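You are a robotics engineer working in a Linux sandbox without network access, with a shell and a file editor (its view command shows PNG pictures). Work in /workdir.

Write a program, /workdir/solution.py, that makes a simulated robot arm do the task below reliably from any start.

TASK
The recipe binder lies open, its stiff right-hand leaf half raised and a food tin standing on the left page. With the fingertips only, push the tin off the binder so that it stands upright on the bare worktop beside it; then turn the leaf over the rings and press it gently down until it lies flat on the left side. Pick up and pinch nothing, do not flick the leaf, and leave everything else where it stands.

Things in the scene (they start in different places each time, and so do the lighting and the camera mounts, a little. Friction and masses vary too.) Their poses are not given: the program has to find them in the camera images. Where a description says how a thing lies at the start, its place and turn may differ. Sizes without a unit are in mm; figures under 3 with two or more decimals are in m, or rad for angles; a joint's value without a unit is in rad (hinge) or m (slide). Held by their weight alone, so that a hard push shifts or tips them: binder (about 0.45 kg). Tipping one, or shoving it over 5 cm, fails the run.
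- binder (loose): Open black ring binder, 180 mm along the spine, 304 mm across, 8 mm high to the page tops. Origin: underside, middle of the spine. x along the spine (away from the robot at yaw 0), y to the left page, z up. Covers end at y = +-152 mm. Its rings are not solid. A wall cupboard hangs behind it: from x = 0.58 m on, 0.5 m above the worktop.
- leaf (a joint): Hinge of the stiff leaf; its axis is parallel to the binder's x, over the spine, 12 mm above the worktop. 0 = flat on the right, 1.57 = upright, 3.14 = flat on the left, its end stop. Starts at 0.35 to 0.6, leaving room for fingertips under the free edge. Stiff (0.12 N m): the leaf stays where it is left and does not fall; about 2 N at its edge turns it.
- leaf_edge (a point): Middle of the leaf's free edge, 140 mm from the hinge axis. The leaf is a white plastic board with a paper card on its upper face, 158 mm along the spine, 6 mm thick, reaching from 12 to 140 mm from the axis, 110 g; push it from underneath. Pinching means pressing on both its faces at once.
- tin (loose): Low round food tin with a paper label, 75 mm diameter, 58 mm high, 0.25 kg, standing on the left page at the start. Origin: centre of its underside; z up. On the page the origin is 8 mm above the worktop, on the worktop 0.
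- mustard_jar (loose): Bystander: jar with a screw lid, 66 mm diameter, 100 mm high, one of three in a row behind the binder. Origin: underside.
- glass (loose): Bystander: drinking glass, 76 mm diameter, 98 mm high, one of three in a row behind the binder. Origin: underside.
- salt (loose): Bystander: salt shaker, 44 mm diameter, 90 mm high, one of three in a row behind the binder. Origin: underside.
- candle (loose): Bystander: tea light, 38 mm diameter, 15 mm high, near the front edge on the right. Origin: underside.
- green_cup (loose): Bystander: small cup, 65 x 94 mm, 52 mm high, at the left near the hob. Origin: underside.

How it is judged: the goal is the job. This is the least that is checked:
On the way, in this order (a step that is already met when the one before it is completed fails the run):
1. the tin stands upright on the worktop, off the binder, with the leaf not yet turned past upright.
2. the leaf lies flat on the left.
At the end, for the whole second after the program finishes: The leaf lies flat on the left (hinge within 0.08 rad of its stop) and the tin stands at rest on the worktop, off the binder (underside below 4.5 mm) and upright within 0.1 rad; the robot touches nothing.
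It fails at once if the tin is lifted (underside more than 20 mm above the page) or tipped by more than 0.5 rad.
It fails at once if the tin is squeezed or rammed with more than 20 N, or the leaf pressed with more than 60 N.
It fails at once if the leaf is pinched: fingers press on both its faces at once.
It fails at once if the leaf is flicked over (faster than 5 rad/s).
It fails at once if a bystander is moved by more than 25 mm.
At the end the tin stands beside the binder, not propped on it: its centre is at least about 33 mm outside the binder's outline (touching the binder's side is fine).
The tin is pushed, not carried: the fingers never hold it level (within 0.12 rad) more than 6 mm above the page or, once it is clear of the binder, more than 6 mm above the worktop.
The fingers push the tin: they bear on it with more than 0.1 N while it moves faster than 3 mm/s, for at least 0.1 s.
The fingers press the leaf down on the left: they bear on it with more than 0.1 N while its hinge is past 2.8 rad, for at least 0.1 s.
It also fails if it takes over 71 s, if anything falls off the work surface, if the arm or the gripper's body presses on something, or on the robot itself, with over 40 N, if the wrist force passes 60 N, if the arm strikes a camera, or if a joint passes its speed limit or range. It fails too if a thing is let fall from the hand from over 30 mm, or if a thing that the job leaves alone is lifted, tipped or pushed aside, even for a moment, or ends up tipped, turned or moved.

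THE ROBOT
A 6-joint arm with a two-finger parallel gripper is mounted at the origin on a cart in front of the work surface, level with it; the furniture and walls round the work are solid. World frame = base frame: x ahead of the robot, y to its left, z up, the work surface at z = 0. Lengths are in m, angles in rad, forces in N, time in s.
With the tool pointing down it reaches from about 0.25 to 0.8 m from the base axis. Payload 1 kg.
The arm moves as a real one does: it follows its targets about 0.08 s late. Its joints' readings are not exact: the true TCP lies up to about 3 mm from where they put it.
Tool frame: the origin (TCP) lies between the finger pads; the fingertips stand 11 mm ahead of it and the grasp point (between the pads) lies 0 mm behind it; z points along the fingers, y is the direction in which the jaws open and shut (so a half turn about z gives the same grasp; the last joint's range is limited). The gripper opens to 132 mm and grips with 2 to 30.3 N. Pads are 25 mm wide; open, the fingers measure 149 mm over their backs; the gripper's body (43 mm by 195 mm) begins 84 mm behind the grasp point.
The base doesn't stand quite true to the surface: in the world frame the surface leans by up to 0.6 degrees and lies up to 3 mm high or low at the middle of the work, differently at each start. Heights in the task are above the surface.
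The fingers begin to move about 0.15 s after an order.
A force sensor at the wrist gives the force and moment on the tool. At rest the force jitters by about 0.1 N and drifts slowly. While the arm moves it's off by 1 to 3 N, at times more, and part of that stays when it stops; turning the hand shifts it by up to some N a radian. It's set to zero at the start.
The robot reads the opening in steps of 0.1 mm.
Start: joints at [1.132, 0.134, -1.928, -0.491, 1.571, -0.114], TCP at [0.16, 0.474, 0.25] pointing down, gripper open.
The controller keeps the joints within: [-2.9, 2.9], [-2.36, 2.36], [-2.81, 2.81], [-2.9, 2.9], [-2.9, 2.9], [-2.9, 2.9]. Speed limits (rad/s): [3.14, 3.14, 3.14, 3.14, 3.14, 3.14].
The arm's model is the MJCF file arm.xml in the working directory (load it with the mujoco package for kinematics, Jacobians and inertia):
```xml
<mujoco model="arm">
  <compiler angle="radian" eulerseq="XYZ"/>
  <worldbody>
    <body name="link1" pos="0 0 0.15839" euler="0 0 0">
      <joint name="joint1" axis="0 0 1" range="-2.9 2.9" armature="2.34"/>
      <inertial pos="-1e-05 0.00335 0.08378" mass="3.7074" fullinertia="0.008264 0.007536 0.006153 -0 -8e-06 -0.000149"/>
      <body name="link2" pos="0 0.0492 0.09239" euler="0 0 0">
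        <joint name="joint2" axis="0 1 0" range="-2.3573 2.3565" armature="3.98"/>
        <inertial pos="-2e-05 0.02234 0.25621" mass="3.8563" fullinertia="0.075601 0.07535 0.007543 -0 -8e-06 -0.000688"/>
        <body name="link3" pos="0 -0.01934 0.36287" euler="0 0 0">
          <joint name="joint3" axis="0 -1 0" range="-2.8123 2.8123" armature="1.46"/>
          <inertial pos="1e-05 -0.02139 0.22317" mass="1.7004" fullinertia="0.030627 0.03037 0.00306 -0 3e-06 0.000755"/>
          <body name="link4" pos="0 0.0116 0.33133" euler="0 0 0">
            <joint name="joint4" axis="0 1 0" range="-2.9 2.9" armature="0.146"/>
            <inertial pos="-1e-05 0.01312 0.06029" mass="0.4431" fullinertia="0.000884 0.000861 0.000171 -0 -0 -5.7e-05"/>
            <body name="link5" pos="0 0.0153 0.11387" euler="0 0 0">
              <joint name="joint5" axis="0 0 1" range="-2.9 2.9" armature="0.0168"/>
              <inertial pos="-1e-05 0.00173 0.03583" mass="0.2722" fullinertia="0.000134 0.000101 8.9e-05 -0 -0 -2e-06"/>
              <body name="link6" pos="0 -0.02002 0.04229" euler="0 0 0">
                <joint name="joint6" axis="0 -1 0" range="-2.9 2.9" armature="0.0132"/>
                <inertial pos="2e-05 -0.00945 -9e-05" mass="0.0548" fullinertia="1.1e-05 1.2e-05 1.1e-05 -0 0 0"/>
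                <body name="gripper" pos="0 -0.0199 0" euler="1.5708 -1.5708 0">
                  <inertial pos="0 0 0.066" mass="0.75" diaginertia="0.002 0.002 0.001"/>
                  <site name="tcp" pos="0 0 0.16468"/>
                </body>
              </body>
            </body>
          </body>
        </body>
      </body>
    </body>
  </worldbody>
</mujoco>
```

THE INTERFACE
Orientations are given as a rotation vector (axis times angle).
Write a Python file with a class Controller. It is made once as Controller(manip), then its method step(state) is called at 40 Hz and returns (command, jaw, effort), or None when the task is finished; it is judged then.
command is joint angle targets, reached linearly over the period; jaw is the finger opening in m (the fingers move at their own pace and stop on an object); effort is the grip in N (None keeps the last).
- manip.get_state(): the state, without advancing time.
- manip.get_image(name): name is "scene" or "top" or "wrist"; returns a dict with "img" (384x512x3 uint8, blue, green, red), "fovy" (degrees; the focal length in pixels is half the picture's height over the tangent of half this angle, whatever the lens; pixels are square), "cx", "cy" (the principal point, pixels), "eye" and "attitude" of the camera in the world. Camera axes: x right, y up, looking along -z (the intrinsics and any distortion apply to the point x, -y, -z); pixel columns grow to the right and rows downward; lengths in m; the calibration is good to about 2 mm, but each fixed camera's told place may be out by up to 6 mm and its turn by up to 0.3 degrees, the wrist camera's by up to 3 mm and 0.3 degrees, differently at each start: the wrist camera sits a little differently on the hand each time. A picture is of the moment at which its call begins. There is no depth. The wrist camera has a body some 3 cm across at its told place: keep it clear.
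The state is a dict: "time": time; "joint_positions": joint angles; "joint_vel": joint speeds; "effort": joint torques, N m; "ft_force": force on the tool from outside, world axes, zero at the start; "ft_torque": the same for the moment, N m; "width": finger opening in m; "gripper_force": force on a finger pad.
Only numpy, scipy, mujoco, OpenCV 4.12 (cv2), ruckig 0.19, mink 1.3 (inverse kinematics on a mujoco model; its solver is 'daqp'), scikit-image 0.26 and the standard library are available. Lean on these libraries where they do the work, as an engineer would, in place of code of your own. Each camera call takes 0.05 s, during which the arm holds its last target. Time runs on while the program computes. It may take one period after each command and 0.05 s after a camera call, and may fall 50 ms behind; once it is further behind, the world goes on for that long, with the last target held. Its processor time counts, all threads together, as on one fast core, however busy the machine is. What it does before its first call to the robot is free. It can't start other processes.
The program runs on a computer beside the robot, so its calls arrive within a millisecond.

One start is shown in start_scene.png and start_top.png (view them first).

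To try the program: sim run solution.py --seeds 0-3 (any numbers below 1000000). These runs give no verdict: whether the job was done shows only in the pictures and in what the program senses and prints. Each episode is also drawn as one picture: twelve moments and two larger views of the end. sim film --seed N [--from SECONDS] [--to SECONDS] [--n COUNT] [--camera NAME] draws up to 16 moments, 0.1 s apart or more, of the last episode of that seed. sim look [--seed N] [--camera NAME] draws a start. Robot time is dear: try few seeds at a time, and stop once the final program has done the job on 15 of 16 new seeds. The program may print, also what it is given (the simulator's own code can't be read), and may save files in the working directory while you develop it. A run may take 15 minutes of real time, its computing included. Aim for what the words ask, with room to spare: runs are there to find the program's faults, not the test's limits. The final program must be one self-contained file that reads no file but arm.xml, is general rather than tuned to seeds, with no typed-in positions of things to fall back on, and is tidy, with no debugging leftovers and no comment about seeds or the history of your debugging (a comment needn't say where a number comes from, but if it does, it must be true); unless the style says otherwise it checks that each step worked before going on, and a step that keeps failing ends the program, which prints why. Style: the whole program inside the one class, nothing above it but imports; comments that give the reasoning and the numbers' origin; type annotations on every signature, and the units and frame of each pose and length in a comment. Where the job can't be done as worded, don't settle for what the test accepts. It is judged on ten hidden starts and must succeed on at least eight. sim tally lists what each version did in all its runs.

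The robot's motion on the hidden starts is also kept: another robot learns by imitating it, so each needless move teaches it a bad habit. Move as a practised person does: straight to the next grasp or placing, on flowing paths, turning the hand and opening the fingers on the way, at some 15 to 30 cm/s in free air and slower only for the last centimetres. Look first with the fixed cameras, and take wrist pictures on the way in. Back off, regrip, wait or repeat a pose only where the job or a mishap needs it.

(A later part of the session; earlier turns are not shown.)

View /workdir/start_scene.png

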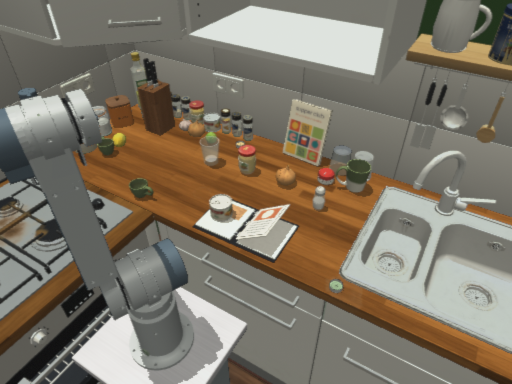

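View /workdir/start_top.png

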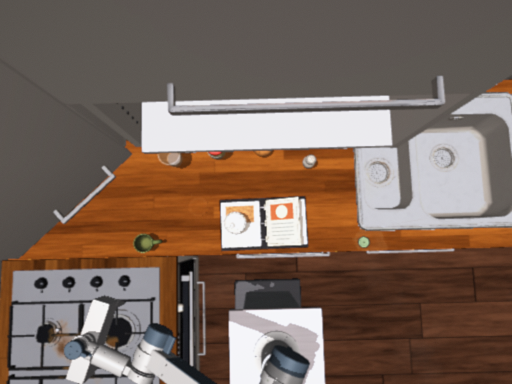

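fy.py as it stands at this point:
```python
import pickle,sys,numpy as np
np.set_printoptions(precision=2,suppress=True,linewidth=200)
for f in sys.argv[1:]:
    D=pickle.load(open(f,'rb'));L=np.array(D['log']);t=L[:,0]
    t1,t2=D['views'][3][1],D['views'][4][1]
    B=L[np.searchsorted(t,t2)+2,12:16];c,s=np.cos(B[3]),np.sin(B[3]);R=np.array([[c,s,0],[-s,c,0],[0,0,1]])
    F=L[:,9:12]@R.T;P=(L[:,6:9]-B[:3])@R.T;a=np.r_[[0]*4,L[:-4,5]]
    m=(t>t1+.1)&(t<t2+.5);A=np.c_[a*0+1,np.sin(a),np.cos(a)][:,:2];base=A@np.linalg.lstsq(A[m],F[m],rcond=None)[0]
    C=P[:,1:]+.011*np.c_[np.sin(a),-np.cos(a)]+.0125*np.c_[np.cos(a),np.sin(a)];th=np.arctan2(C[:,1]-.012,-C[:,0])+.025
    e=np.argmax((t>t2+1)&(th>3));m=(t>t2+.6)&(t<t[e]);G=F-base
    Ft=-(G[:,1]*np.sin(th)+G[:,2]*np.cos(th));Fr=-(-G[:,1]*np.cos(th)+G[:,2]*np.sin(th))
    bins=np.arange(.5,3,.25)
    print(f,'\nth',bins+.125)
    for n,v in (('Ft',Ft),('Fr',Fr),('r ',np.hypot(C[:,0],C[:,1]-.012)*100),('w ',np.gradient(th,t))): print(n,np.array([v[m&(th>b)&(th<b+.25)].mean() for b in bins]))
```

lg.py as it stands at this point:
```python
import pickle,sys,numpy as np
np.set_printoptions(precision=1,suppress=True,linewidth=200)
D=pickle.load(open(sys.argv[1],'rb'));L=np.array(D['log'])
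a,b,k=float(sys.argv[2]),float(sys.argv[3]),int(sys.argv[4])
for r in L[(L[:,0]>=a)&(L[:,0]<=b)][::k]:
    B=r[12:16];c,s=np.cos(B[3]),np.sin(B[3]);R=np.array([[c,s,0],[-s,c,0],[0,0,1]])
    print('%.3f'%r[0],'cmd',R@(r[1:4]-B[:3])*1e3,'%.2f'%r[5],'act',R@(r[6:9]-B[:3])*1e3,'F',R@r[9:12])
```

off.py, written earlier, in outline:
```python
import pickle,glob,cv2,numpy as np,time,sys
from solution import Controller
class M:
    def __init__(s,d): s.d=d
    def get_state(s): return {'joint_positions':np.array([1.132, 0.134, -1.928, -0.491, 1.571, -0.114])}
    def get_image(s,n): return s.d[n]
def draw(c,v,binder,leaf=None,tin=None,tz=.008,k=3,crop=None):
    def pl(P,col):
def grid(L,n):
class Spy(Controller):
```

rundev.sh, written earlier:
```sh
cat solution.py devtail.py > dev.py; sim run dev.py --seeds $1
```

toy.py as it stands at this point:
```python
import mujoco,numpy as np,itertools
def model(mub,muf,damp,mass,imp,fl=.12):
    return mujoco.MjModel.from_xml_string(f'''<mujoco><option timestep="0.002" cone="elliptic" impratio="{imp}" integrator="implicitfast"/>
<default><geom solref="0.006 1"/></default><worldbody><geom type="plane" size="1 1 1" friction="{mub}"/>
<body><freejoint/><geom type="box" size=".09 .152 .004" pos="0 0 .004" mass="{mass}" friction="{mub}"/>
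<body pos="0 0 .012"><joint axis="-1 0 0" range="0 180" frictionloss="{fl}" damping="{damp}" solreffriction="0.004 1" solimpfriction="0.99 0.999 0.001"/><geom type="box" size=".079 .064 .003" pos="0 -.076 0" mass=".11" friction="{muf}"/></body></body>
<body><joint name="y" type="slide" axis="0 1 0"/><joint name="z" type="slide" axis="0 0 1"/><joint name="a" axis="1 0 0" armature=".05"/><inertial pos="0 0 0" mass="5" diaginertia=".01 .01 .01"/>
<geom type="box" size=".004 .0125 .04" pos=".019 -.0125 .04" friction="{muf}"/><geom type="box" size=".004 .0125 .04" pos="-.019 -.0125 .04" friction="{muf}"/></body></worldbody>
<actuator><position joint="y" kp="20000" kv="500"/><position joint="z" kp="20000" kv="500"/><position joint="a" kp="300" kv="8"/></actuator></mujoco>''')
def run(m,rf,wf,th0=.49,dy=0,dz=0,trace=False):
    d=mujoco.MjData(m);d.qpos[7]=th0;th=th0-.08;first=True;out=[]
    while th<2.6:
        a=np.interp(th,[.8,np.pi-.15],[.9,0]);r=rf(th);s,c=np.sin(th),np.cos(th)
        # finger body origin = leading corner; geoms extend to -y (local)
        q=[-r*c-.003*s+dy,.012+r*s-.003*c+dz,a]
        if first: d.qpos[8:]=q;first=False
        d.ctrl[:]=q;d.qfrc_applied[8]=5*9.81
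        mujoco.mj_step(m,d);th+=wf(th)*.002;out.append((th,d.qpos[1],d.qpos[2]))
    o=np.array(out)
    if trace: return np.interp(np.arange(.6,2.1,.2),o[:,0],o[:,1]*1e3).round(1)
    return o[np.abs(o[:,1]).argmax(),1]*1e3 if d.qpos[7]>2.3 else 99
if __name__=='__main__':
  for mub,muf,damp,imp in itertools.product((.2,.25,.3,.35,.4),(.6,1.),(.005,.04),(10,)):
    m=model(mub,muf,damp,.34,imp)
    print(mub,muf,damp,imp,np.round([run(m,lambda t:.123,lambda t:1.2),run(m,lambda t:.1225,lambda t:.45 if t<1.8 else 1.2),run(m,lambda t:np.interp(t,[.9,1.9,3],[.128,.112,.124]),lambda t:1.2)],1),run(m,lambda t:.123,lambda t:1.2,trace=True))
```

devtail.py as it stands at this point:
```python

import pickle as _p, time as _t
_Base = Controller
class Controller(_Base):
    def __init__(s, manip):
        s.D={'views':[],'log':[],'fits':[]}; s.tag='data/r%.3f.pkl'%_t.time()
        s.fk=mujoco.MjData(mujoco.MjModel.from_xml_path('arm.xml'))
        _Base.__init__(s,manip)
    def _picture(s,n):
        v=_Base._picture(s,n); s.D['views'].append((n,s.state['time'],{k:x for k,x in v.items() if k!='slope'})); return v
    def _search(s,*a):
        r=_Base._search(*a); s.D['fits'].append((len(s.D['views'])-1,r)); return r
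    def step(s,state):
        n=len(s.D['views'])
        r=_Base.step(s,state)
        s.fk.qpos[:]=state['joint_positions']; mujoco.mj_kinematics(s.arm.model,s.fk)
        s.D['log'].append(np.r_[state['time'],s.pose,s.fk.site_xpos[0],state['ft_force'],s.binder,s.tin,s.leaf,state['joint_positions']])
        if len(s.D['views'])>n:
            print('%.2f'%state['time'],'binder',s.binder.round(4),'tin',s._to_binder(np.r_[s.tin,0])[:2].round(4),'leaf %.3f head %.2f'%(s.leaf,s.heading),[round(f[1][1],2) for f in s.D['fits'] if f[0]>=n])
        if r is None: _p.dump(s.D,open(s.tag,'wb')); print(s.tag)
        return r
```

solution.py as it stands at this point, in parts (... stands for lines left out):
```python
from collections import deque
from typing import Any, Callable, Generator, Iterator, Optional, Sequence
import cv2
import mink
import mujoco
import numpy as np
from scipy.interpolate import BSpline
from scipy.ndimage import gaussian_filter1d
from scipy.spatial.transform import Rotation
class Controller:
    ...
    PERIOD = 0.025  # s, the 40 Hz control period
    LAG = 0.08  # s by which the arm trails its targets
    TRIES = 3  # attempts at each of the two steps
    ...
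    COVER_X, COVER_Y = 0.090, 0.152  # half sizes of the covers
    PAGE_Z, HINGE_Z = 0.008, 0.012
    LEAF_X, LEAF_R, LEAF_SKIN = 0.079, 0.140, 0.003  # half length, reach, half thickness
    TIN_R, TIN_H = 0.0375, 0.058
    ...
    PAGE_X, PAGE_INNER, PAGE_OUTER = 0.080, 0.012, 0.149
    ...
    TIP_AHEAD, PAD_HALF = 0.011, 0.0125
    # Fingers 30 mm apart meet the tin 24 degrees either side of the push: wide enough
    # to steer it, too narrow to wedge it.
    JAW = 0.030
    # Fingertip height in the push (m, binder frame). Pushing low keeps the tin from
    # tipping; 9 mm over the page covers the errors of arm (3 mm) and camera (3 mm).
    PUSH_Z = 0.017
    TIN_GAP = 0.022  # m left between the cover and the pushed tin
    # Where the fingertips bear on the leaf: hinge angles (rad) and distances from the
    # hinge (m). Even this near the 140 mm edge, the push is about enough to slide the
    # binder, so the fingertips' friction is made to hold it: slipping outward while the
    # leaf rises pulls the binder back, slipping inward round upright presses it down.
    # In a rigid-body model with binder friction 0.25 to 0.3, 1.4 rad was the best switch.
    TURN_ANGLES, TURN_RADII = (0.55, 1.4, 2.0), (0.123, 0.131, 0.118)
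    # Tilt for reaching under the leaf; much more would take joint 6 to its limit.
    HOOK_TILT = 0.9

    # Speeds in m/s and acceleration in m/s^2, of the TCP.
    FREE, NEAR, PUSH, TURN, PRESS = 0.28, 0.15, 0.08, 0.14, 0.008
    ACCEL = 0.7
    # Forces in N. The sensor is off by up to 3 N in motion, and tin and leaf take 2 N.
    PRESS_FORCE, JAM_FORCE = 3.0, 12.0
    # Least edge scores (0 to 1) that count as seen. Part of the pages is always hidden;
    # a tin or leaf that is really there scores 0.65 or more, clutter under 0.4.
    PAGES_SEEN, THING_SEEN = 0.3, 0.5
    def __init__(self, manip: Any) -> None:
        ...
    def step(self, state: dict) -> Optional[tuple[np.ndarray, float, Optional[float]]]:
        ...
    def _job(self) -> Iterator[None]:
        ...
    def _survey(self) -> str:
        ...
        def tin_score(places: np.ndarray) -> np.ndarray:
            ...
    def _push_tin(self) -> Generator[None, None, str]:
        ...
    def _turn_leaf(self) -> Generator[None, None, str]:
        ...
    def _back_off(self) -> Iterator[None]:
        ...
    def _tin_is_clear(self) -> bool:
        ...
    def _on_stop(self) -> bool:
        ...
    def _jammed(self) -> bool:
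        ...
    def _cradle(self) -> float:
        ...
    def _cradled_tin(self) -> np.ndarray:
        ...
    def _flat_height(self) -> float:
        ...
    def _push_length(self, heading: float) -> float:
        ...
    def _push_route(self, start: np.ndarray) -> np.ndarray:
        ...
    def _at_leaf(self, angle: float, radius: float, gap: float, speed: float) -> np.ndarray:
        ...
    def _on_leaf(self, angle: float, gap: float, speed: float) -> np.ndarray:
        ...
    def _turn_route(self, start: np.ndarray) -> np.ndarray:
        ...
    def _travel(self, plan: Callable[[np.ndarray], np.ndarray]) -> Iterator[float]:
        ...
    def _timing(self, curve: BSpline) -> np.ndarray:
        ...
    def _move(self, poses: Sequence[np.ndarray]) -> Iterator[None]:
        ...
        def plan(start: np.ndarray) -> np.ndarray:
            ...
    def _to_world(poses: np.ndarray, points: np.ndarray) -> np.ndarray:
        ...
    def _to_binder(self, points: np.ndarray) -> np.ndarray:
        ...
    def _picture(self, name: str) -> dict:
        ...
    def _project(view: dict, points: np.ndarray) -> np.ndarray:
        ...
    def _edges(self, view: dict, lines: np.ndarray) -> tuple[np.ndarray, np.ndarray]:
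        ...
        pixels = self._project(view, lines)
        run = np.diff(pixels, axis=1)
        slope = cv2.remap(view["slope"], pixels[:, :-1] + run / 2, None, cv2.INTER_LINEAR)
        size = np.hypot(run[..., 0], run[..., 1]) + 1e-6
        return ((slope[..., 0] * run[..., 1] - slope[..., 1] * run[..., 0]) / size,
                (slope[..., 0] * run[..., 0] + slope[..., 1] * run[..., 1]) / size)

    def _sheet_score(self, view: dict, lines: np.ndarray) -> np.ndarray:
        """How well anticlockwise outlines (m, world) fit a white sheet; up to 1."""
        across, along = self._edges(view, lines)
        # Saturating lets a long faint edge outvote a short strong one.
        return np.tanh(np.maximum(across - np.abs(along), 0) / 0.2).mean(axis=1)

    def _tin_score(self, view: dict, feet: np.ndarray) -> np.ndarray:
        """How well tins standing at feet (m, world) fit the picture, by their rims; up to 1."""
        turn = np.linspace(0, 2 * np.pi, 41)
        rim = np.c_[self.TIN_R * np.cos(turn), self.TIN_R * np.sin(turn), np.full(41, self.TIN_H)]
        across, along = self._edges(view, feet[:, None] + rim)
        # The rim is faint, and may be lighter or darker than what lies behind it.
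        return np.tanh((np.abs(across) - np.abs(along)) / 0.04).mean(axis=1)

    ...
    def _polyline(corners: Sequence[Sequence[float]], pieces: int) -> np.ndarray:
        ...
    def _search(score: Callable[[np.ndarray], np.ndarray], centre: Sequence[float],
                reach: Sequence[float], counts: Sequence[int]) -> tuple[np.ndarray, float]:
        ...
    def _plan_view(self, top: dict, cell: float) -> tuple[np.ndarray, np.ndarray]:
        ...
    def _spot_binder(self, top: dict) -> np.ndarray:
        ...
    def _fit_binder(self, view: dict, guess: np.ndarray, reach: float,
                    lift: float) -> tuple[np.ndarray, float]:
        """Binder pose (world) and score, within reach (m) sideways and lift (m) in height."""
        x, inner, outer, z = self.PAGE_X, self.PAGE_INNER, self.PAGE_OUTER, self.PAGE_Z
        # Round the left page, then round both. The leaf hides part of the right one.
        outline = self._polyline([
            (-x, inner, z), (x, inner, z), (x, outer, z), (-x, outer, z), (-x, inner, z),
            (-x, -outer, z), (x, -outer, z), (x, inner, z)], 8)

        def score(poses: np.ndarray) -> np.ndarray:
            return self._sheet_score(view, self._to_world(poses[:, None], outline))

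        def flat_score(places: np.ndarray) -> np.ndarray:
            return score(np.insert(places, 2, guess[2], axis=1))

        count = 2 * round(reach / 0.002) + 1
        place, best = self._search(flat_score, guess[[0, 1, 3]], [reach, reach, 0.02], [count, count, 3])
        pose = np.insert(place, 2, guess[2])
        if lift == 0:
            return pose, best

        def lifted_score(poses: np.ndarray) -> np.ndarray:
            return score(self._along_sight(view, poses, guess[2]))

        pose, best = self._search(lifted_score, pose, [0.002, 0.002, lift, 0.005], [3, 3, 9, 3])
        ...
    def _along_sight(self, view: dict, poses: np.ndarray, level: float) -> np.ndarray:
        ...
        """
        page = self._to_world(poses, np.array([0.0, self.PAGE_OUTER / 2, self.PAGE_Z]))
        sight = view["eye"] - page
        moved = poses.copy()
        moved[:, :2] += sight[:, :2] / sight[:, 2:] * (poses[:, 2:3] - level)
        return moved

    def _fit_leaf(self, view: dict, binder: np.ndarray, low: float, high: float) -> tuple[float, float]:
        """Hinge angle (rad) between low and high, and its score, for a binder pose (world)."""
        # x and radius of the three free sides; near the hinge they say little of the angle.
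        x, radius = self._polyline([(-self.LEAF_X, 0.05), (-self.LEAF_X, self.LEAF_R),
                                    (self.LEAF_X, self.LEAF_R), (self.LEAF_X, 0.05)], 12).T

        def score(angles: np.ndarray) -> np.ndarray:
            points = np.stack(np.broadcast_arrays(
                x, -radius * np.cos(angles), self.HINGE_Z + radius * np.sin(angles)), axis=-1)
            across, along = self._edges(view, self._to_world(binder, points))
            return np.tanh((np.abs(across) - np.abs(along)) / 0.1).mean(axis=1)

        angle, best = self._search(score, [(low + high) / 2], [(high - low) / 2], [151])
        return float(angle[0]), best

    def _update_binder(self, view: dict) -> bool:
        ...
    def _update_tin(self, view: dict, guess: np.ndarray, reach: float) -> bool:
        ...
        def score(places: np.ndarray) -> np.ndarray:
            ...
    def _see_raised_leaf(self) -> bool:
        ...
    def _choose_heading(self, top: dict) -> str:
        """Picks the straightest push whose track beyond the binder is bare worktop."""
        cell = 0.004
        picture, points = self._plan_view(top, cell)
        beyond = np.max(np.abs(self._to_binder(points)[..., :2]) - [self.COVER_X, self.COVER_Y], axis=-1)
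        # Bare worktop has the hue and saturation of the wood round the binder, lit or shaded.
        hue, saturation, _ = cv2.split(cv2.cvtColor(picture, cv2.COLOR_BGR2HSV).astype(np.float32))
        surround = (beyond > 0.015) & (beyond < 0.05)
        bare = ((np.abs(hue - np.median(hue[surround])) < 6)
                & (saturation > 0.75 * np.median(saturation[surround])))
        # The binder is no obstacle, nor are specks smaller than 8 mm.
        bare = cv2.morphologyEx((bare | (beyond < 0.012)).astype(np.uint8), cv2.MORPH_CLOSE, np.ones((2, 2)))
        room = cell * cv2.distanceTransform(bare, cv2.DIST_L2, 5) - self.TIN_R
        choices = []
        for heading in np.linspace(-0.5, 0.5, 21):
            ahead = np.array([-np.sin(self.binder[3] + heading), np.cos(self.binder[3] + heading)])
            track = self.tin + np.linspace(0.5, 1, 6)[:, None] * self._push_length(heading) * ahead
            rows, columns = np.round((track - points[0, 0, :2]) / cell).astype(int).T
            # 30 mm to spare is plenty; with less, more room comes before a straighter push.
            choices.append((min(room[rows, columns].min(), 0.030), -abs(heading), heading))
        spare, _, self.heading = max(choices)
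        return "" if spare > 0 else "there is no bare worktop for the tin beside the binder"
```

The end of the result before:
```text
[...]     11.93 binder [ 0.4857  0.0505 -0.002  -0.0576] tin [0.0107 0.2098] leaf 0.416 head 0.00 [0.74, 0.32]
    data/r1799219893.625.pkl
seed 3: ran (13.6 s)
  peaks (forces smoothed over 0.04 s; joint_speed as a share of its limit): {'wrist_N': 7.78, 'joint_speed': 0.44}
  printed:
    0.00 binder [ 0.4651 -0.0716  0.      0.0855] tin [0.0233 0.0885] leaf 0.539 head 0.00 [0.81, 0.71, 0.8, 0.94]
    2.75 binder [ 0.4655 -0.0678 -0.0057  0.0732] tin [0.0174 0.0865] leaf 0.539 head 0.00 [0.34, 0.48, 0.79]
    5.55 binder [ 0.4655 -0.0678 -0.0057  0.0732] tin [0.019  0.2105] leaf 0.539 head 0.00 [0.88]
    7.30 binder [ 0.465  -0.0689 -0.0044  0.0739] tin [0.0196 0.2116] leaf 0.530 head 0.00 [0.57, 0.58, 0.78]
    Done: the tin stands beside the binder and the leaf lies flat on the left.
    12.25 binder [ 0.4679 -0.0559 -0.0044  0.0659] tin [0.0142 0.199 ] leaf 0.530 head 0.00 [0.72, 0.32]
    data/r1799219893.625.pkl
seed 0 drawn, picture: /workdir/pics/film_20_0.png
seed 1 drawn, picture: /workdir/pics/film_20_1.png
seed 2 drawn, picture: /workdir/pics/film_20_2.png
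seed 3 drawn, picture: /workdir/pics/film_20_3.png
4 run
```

```bash
cd /workdir; ls data/r*; python fy.py data/r1799219893.624.pkl data/r1799219893.642.pkl data/r1799219893.625.pkl; python lg.py data/r1799219893.625.pkl 10.4 12.3 2
```

View /workdir/pics/film_20_3.png

```text
data/r1799219525.853.pkl
data/r1799219525.854.pkl
data/r1799219675.999.pkl
data/r1799219696.878.pkl
data/r1799219893.624.pkl
data/r1799219893.625.pkl
data/r1799219893.642.pkl
data/r1799219893.624.pkl 
th [0.62 0.88 1.12 1.38 1.62 1.88 2.12 2.38 2.62 2.88]
Ft [ 1.58  1.66  1.51  1.28  1.32  0.57  0.6   0.33 -0.63 -0.2 ]
Fr [ 2.12  1.68  1.69  1.09 -0.8  -0.55 -1.1  -0.44 -1.12 -0.43]
r  [12.42 12.67 12.91 13.05 12.76 12.45 12.14 11.98 11.89 11.85]
w  [1.15 1.03 0.96 0.96 0.97 1.   1.04 1.1  1.01 0.76]
data/r1799219893.642.pkl 
th [0.62 0.88 1.12 1.38 1.62 1.88 2.12 2.38 2.62 2.88]
Ft [1.5  1.44 1.5  1.76 1.14 0.92 2.02 1.26 1.84 0.73]
Fr [ 1.98  2.05  1.91  0.61 -1.69 -1.12 -1.14 -0.74 -0.52  0.21]
r  [12.45 12.71 12.95 13.11 12.78 12.27 12.15 12.09 12.01 11.93]
w  [1.12 1.03 0.96 0.94 0.98 0.99 1.02 1.05 1.01 0.78]
data/r1799219893.625.pkl 
th [0.62 0.88 1.12 1.38 1.62 1.88 2.12 2.38 2.62 2.88]
Ft [0.92 1.5  1.93 1.43 1.67 0.86 1.23 1.23 1.41 0.59]
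Fr [ 1.    1.59  1.67  0.62 -0.81 -0.71 -0.19 -0.1  -0.59  0.18]
r  [12.45 12.68 12.89 13.04 12.76 12.43 12.09 11.92 11.88 11.84]
w  [1.15 1.02 0.96 0.96 0.97 1.   1.07 1.07 1.02 0.76]
10.400 cmd [ -0.  104.3  39. ] 0.00 act [ -0.9 103.3  46.4] F [-0.9  0.3  0.2]
10.450 cmd [ -0.  104.6  36.7] 0.00 act [ -0.7 104.   42.7] F [-0.5  0.5  0.3]
10.500 cmd [ -0.  104.9  34.9] 0.00 act [ -0.6 104.5  39.5] F [-0.4  0.7  0.6]
10.550 cmd [ -0.  105.   33.4] 0.00 act [ -0.6 104.7  36.9] F [ 0.1  0.9 -0. ]
10.600 cmd [ -0.  105.2  32.2] 0.00 act [ -0.4 104.8  34.9] F [-0.2  0.6  0.2]
10.650 cmd [ -0.  105.3  31.3] 0.00 act [ -0.3 104.8  33.4] F [ 0.3  0.7 -0.1]
10.700 cmd [ -0.  105.3  30.4] 0.00 act [ -0.3 104.9  32.2] F [0.2 1.1 0.3]
10.750 cmd [ -0.  105.4  29.7] 0.00 act [ -0.2 104.9  31.3] F [0.  0.5 0.1]
10.800 cmd [ -0.  105.4  29.1] 0.00 act [ -0.1 105.   30.5] F [-0.4 -0.   0.6]
10.850 cmd [ -0.  105.4  28.5] 0.00 act [ -0.  105.   29.8] F [-0.4 -0.3  0.5]
10.900 cmd [ -0.  105.4  27.9] 0.00 act [  0.  105.1  29.1] F [-0.2 -0.2  0.7]
10.950 cmd [ -0.  105.4  27.4] 0.00 act [  0.1 105.2  28.6] F [-0.  -0.4  0.4]
11.000 cmd [ -0.  105.5  26.9] 0.00 act [  0.1 105.2  28. ] F [-0.  -0.2  0.3]
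11.050 cmd [ -0.  105.5  26.4] 0.00 act [  0.1 105.3  27.4] F [-0.1 -0.1  0.6]
11.100 cmd [ -0.  105.5  25.9] 0.00 act [  0.1 105.3  26.9] F [-0.6 -0.2  1.1]
11.150 cmd [ -0.  105.5  26.6] 0.00 act [  0.4 105.4  26.8] F [-3.2 -1.1  7.7]
11.200 cmd [ -0.  105.5  26.6] 0.00 act [  0.5 105.5  26.8] F [-2.3 -1.   6.2]
11.250 cmd [ -0.  105.5  26.6] 0.00 act [  0.5 105.4  26.8] F [-2.3 -1.1  5.6]
11.300 cmd [ -0.  105.5  27.2] 0.00 act [  0.5 105.4  26.8] F [-2.3 -1.2  5.9]
11.350 cmd [ -0.  105.5  29. ] 0.00 act [  0.5 105.4  26.8] F [-2.2 -1.2  5.9]
11.400 cmd [ -0.  105.5  32.5] 0.00 act [  0.5 105.5  26.8] F [-0.9 -0.9  5.3]
11.450 cmd [ -0.  105.5  37.8] 0.00 act [ -0.3 105.3  27.2] F [-0.3  0.2 -0.8]
11.500 cmd [ -0.  105.5  44.7] 0.00 act [ -0.9 105.1  29.7] F [-0.5  0.2 -1.6]
11.550 cmd [ -0.  105.5  52.8] 0.00 act [ -0.6 105.2  35.2] F [ 0.3  0.  -0.3]
11.600 cmd [ -0.  105.5  60.7] 0.00 act [ -0.1 105.3  42.8] F [-0.1 -0.1 -0.6]
11.650 cmd [ -0.  105.5  67.2] 0.00 act [  0.2 105.4  51.3] F [ 0.3 -0.2 -0.5]
11.700 cmd [ -0.  105.5  71.9] 0.00 act [  0.4 105.5  59.5] F [0.1 0.9 0.2]
11.750 cmd [ -0.  105.5  74.8] 0.00 act [  0.4 105.5  66.5] F [0.7 0.7 1. ]
11.800 cmd [ -0.  105.5  76.2] 0.00 act [  0.3 105.4  71.4] F [-0.6  0.2  1.1]
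11.850 cmd [ -0.  105.5  76.5] 0.00 act [  0.3 105.4  74.5] F [ 0.5 -0.4  0.9]
11.900 cmd [ -0.  105.5  76.6] 0.00 act [  0.3 105.4  75.9] F [0.  0.1 0.7]
```

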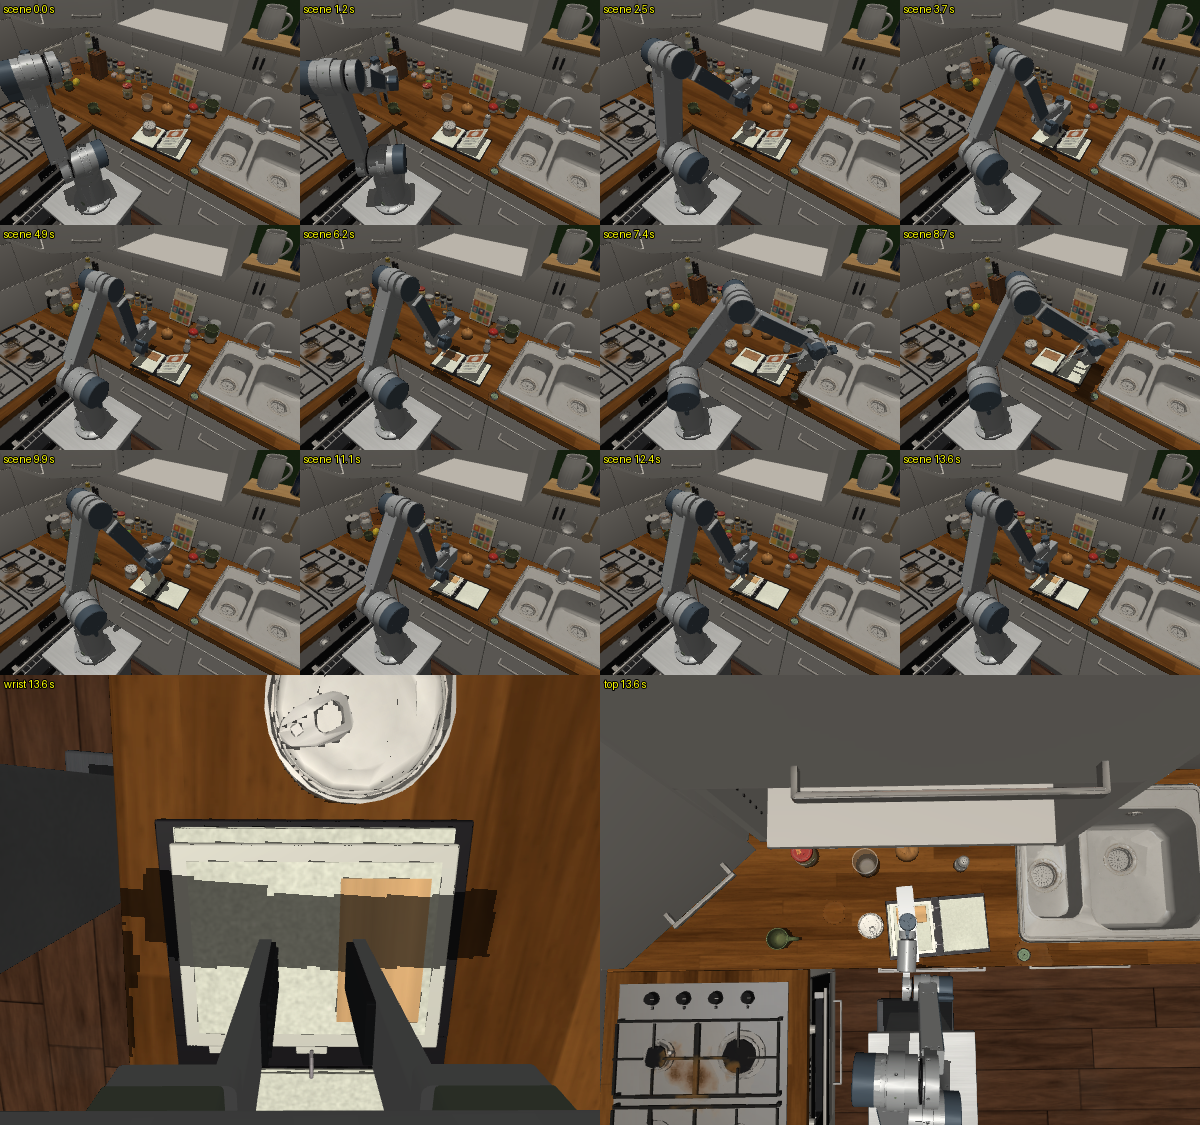

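```bash
cd /workdir; cat > toy4.py <<'E'
import toy,mujoco,numpy as np,itertools
from multiprocessing import Pool
from scipy.ndimage import gaussian_filter1d as g
orig=mujoco.MjModel.from_xml_string
class MM:
    gap=1;mu=.3
    @staticmethod
    def from_xml_string(x):
        return orig(x.replace('</worldbody>',f'<body pos=".02 {.1895+MM.gap} .029"><freejoint/><geom type="cylinder" size=".0375 .029" mass=".25" friction="{MM.mu}"/></body></worldbody>'))
src=open('toy.py').read().split("if __name__")[0].replace('mujoco.MjModel','MM').replace('d.qpos[8:]','d.qpos[8:11]')
exec(src)
def ev(p):
    gap,w=p;res=[];T=np.linspace(0,3.2,321);Rr=g(np.interp(T,[.55,1.4,2.0],[.123,.131,.118]),6)
    for mu in (.16,.18,.2,.22,.24,.27):
        MM.gap=gap;MM.mu=mu;m=model(mu,1,.008,.34,10)
        res.append(max(abs(run(m,lambda t:np.interp(t,T,Rr),lambda t:w,dy=dy,dz=dz)) for dy,dz in ((.002,.002),(-.002,-.002),(.002,-.002),(-.002,.002))))
    return p,np.round(res,1)
with Pool(4) as p:
    for a,b in p.map(ev,list(itertools.product((.009,.02,.5),(.95,1.25,1.6)))): print(a,b)
E
python toy4.py
```

```text
(0.009, 0.95) [99.  20.8 13.  10.8  9.2  0.6]
(0.009, 1.25) [99.  20.2 13.2 10.7  8.6  0.7]
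(0.009, 1.6) [99.  19.7 13.3 10.6  7.3  0.9]
(0.02, 0.95) [99.  99.  27.2 22.3 11.1  0.6]
(0.02, 1.25) [99.  99.  27.3 22.2  8.6  0.7]
(0.02, 1.6) [99.  99.  26.9 21.   7.3  0.9]
(0.5, 0.95) [99.  99.  99.  99.  11.1  0.6]
(0.5, 1.25) [99.  99.  99.  99.   8.6  0.7]
(0.5, 1.6) [99.  99.  99.  25.9  7.3  0.9]
```

```bash
cd /workdir; python - <<'E'
s=open('solution.py').read()
def rep(a,b):
    global s
    assert s.count(a)==1,a
    s=s.replace(a,b)
def between(a,b,new):
    global s
    i=s.index(a);j=s.index(b,i);s=s[:i]+new+s[j:]
between("    TIN_GAP =","    # Where the fingertips",'''    # Gap (m) left between the cover and the pushed tin: well over the 2 mm error of seeing
    # one against the other, yet near enough to stop a slippery binder sliding far.
    TIN_GAP = 0.010
''')
rep("0.08, 0.14, 0.008","0.08, 0.16, 0.008")
between('''        def score(poses: np.ndarray) -> np.ndarray:
            return self._sheet_score''',"    def _fit_leaf",'''        def score(poses: np.ndarray) -> np.ndarray:
            across, along = self._edges(view, self._to_world(poses[:, None], outline))
            # Saturating lets a long faint edge outvote a short strong one.
            return np.tanh(np.maximum(across - np.abs(along), 0) / 0.2).mean(axis=1)

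        count = 2 * round(reach / 0.002) + 1
        pose, _ = self._search(score, guess, [reach, reach, lift, 0.02], [count, count, 5 if lift else 1, 3])
        # Height trades against place along the line of sight, so look again round the best.
        return self._search(score, pose, [0.002, 0.002, lift / 4, 0.01], [5, 5, 5 if lift else 1, 5])

''')
between("    def _sheet_score","    def _tin_score","")
open('solution.py','w').write(s)
t=open('devtail.py').read()
t=t.replace("'data/r%.3f.pkl'%_t.time()","'data/r%.3f_%d.pkl'%(_t.time(),_t.perf_counter_ns()%1000)")
open('devtail.py','w').write(t)
E
cat > off2.py <<'E'
from off import *
import solution
for f in sorted(glob.glob('data/r*'))[-3:]+sorted(glob.glob('data/r*'))[:2]:
    D=pickle.load(open(f,'rb'));V=D['views'];d={'top':V[0][2],'scene':V[1][2]}
    c=Spy(M(d));c.log=[];c._survey()
    for k in (2,4):
        d['wrist']=V[k][2];c.log=[];t=time.process_time();c._update_binder(c._picture('wrist'));print(c.binder,[round(x[0][1],2) for x in c.log],round(time.process_time()-t,3),end=' | ')
    print()
L=[];dt=cv2.distanceTransform
def spy(b,*a): L.append(b[::-1,::-1]*255);return dt(b,*a)
cv2.distanceTransform=spy
for f in sorted(glob.glob('data/p*')):
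    c=Controller(M(pickle.load(open(f,'rb'))));c._survey()
    im=cv2.cvtColor(L[-1],8);e=c.tin+c._push_length(c.heading)*np.array([-np.sin(c.binder[3]+c.heading),np.cos(c.binder[3]+c.heading)])
    cv2.circle(im,(int((.7-e[1])/.004),int((.8-e[0])/.004)),9,(0,0,255));L[-1]=cv2.resize(im,None,fx=1.5,fy=1.5)
cv2.imwrite('T.png',grid(L,3))
E
OMP_NUM_THREADS=1 python off2.py
```

View /workdir/T.png

```text
[ 0.4663  0.0222  0.0009 -0.0672] [0.48, 0.48] 0.054 | [ 0.4665  0.0207  0.0012 -0.0615] [0.59, 0.59] 0.053 | 
[ 0.4825  0.0513 -0.0036 -0.0323] [0.48, 0.49] 0.037 | [ 0.4833  0.0498 -0.0015 -0.0231] [0.5, 0.5] 0.032 | 
[ 0.4583 -0.0358 -0.0004  0.0673] [0.47, 0.48] 0.038 | [ 0.4578 -0.0367 -0.0015  0.0666] [0.59, 0.59] 0.036 | 
[ 0.4583 -0.0358 -0.0004  0.0673] [0.47, 0.48] 0.031 | [ 0.458  -0.0367 -0.0014  0.0666] [0.59, 0.59] 0.028 | 
[ 0.4663  0.0222  0.0009 -0.0672] [0.48, 0.48] 0.034 | [ 0.4663  0.0204  0.0011 -0.0625] [0.59, 0.59] 0.029 |
```

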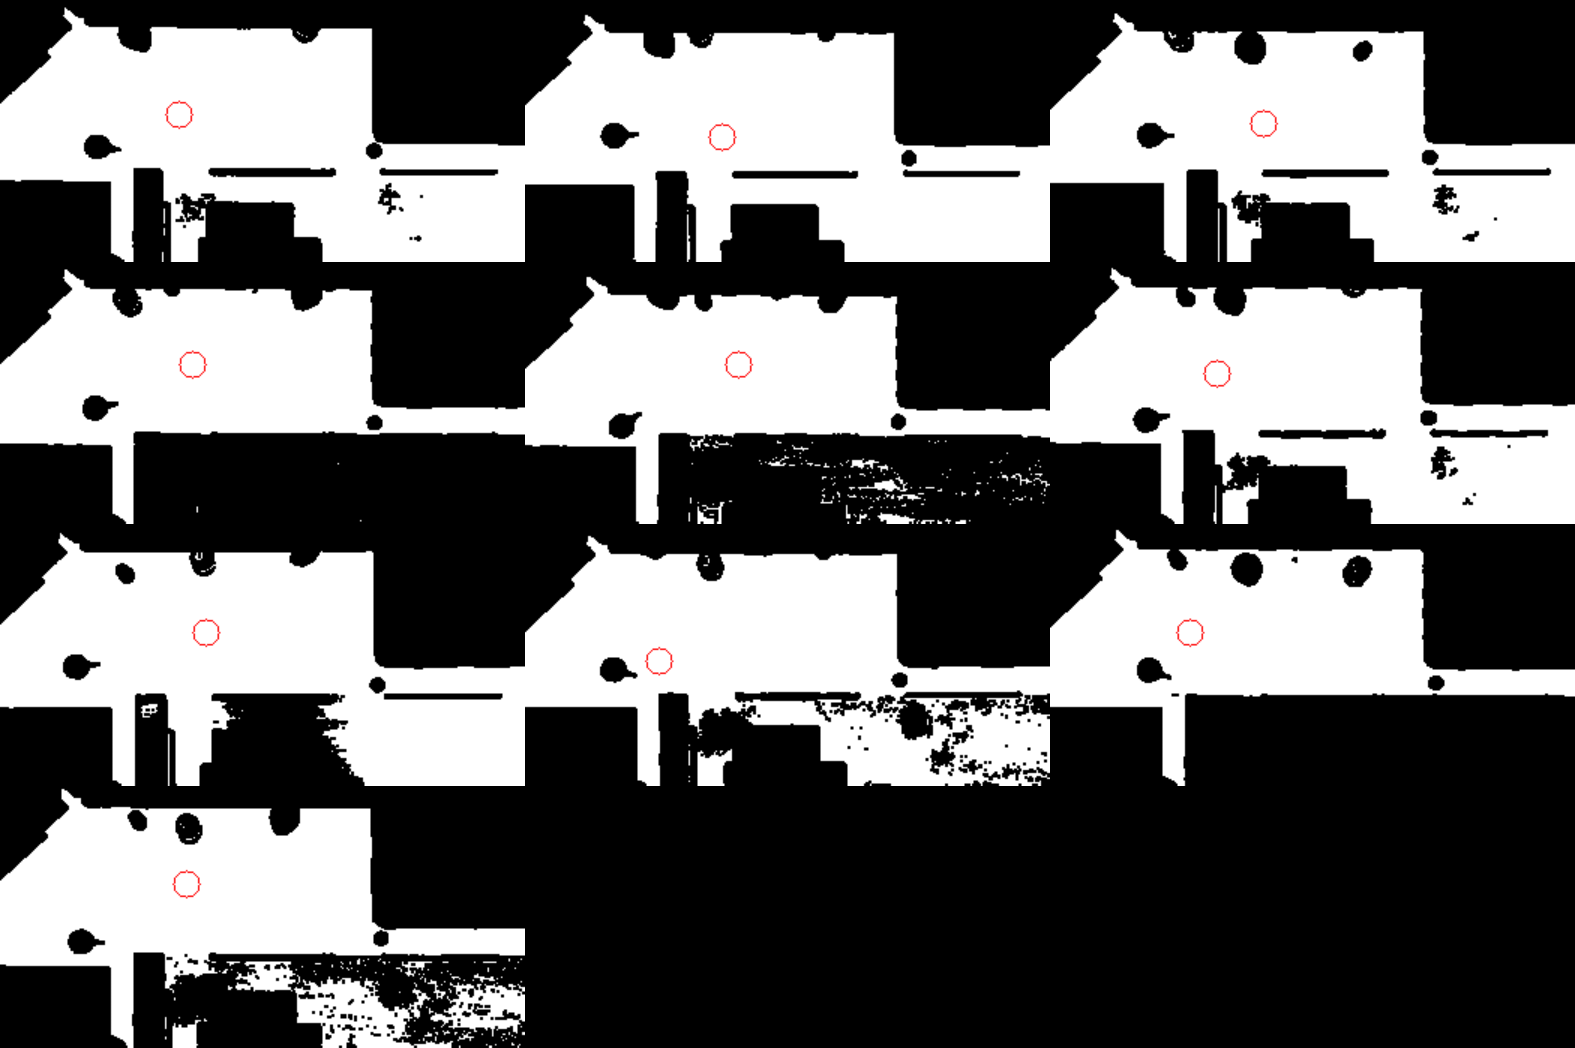

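```bash
cd /workdir; python - <<'E'
s=open('solution.py').read()
def rep(a,b):
    global s
    assert s.count(a)==1,a
    s=s.replace(a,b)
rep("[count, count, 5 if lift else 1, 3]","[count, count, 3 if lift else 1, 3]")
rep("lift / 4, 0.01]","lift / 2, 0.01]")
rep('''        # The binder is no obstacle''','''        # The wooden floor can pass for worktop, but the binder shows how near that reaches:
        # with the 30 mm of room asked for below, the tin stays behind its nearest corner.
        bare &= points[..., 0] > points[beyond < 0, 0].min() - 0.030
        # The binder is no obstacle''')
open('solution.py','w').write(s)
E
OMP_NUM_THREADS=1 python off2.py; sh rundev.sh 3-9 | grep -v "^    [257]\.\|data/"
```

```text
[ 0.4665  0.0223  0.0013 -0.0653] [0.48, 0.48] 0.025 | [ 0.4665  0.0207  0.0013 -0.0609] [0.59, 0.59] 0.022 | 
[ 0.4824  0.0512 -0.0039 -0.033 ] [0.48, 0.49] 0.024 | [ 0.4821  0.05   -0.0022 -0.0398] [0.5, 0.5] 0.02 | 
[ 0.4584 -0.0359 -0.0005  0.0674] [0.47, 0.48] 0.022 | [ 0.4578 -0.0367 -0.0016  0.0669] [0.59, 0.59] 0.02 | 
[ 0.4584 -0.0359 -0.0005  0.0674] [0.47, 0.48] 0.021 | [ 0.4579 -0.0366 -0.0016  0.0669] [0.58, 0.59] 0.02 | 
[ 0.4665  0.0223  0.0013 -0.0653] [0.48, 0.48] 0.022 | [ 0.4663  0.0204  0.0011 -0.0618] [0.59, 0.59] 0.02 | 
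seed 3: ran (13.12 s)
  peaks (forces smoothed over 0.04 s; joint_speed as a share of its limit): {'wrist_N': 8.2, 'joint_speed': 0.45}
  printed:
    0.00 binder [ 0.4653 -0.0718  0.      0.0866] tin [0.0229 0.089 ] leaf 0.541 head 0.00 [0.81, 0.81, 0.71, 0.71, 0.8, 0.94]
    Done: the tin stands beside the binder and the leaf lies flat on the left.
    11.78 binder [ 0.4683 -0.0582 -0.0043  0.0617] tin [0.0129 0.19  ] leaf 0.532 head 0.00 [0.72, 0.72, 0.29]
seed 4: ran (13.05 s)
  peaks (forces smoothed over 0.04 s; joint_speed as a share of its limit): {'wrist_N': 6.01, 'joint_speed': 0.43}
  printed:
    0.00 binder [ 0.4771 -0.065   0.     -0.1486] tin [0.0187 0.0871] leaf 0.568 head 0.00 [0.87, 0.87, 0.68, 0.68, 0.83, 0.86]
    Done: the tin stands beside the binder and the leaf lies flat on the left.
    11.70 binder [ 0.4854 -0.0599  0.0011 -0.1622] tin [0.0142 0.1935] leaf 0.572 head 0.00 [0.73, 0.73, 0.32]
seed 5: ran (13.22 s)
  peaks (forces smoothed over 0.04 s; joint_speed as a share of its limit): {'wrist_N': 5.81, 'joint_speed': 0.42}
  printed:
    0.00 binder [ 0.495  -0.0124  0.     -0.0109] tin [0.0286 0.0904] leaf 0.362 head 0.00 [0.86, 0.86, 0.71, 0.71, 0.82, 0.93]
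    Done: the tin stands beside the binder and the leaf lies flat on the left.
    11.88 binder [ 0.4984 -0.0026 -0.0012 -0.056 ] tin [0.0168 0.191 ] leaf 0.354 head 0.00 [0.76, 0.76, 0.35]
seed 6: ran (13.07 s)
  peaks (forces smoothed over 0.04 s; joint_speed as a share of its limit): {'wrist_N': 6.5, 'joint_speed': 0.43}
  printed:
    0.00 binder [ 0.4603 -0.0481  0.     -0.0496] tin [0.0404 0.0955] leaf 0.527 head 0.00 [0.83, 0.83, 0.67, 0.67, 0.83, 0.8]
    6.97 binder [ 0.46   -0.0489  0.0027 -0.0592] tin [0.0362 0.2027] leaf 0.518 head 0.00 [0.61, 0.61, 0.77]
    Done: the tin stands beside the binder and the leaf lies flat on the left.
    11.72 binder [ 0.462  -0.0471  0.0027 -0.0694] tin [0.0323 0.2011] leaf 0.518 head 0.00 [0.73, 0.73, 0.33]
seed 7: ran (12.5 s)
  peaks (forces smoothed over 0.04 s; joint_speed as a share of its limit): {'wrist_N': 5.46, 'joint_speed': 0.42}
  printed:
    0.00 binder [0.4794 0.1472 0.     0.1832] tin [-0.0097  0.0842] leaf 0.543 head 0.00 [0.85, 0.85, 0.73, 0.73, 0.73, 0.92]
    4.80 binder [0.4778 0.1455 0.0017 0.1685] tin [-0.0122  0.1993] leaf 0.543 head 0.00 [0.95]
    6.53 binder [0.478  0.1441 0.001  0.1668] tin [-0.0125  0.2007] leaf 0.542 head 0.00 [0.59, 0.6, 0.72]
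    Done: the tin stands beside the binder and the leaf lies flat on the left.
    11.15 binder [0.4827 0.1471 0.001  0.165 ] tin [-0.018   0.1985] leaf 0.542 head 0.00 [0.73, 0.73, 0.4]
seed 8: ran (27.97 s)
  peaks (forces smoothed over 0.04 s; joint_speed as a share of its limit): {'wrist_N': 5.37, 'joint_speed': 0.39}
  printed:
    0.00 binder [0.4758 0.1245 0.     0.0059] tin [0.0363 0.0893] leaf 0.388 head 0.00 [0.85, 0.85, 0.65, 0.65, 0.81, 0.93]
    4.92 binder [ 0.4777  0.125  -0.0026  0.0048] tin [0.0317 0.1995] leaf 0.388 head 0.00 [0.95]
    6.65 binder [ 0.4774  0.1237 -0.0022 -0.0046] tin [0.0301 0.2011] leaf 0.378 head 0.00 [0.58, 0.58, 0.79]
    Turning the leaf: the leaf still stands at 1.05 rad.
    11.35 binder [ 0.4813  0.1344 -0.0022 -0.0116] tin [0.025  0.1905] leaf 1.046 head 0.00 [0.69, 0.69, 0.53]
    12.43 binder [ 0.482   0.1343 -0.0022 -0.0116] tin [0.0243 0.1906] leaf 1.044 head 0.00 [0.73, 0.73, 0.52]
    13.70 binder [ 0.4799  0.1314  0.0037 -0.0045] tin [0.0277 0.1934] leaf 1.044 head 0.00 [0.54, 0.54, 0.08]
    Turning the leaf: the leaf still stands at 1.04 rad.
    18.48 binder [ 0.4766  0.1314  0.0037 -0.0052] tin [0.0308 0.1934] leaf 1.038 head 0.00 [0.71, 0.71, 0.54]
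    19.55 binder [ 0.4762  0.1309  0.0037 -0.0143] tin [0.0295 0.1942] leaf 1.038 head 0.00 [0.73, 0.73, 0.53]
    20.85 binder [ 0.4791  0.1317  0.003  -0.0132] tin [0.0268 0.1933] leaf 1.038 head 0.00 [0.56, 0.56, 0.07]
    Turning the leaf: the leaf still stands at 1.04 rad.
    25.55 binder [ 0.4774  0.1314  0.003  -0.0084] tin [0.0294 0.1935] leaf 1.039 head 0.00 [0.71, 0.71, 0.54]
    Stopped: turning the leaf failed 3 times.
    26.62 binder [ 0.4769  0.131   0.003  -0.0147] tin [0.0287 0.1941] leaf 1.043 head 0.00 [0.73, 0.73, 0.53]
seed 9: ran (13.05 s)
  peaks (forces smoothed over 0.04 s; joint_speed as a share of its limit): {'wrist_N': 5.8, 'joint_speed': 0.42}
  printed:
    0.00 binder [ 0.5064  0.0034  0.     -0.0157] tin [0.0276 0.1036] leaf 0.367 head 0.00 [0.87, 0.87, 0.71, 0.71, 0.83, 0.85]
    6.78 binder [ 0.5004 -0.0013 -0.0007 -0.0318] tin [0.0234 0.2015] leaf 0.359 head 0.00 [0.53, 0.53, 0.78]
    Done: the tin stands beside the binder and the leaf lies flat on the left.
    11.70 binder [ 0.5003  0.0084 -0.0007 -0.0379] tin [0.0227 0.192 ] leaf 0.359 head 0.00 [0.77, 0.77, 0.35]
seed 3 drawn, picture: /workdir/pics/film_27_3.png
seed 4 drawn, picture: /workdir/pics/film_27_4.png
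seed 5 drawn, picture: /workdir/pics/film_27_5.png
seed 6 drawn, picture: /workdir/pics/film_27_6.png
seed 7 drawn, picture: /workdir/pics/film_27_7.png
seed 8 drawn, picture: /workdir/pics/film_27_8.png
seed 9 drawn, picture: /workdir/pics/film_27_9.png
7 run
```

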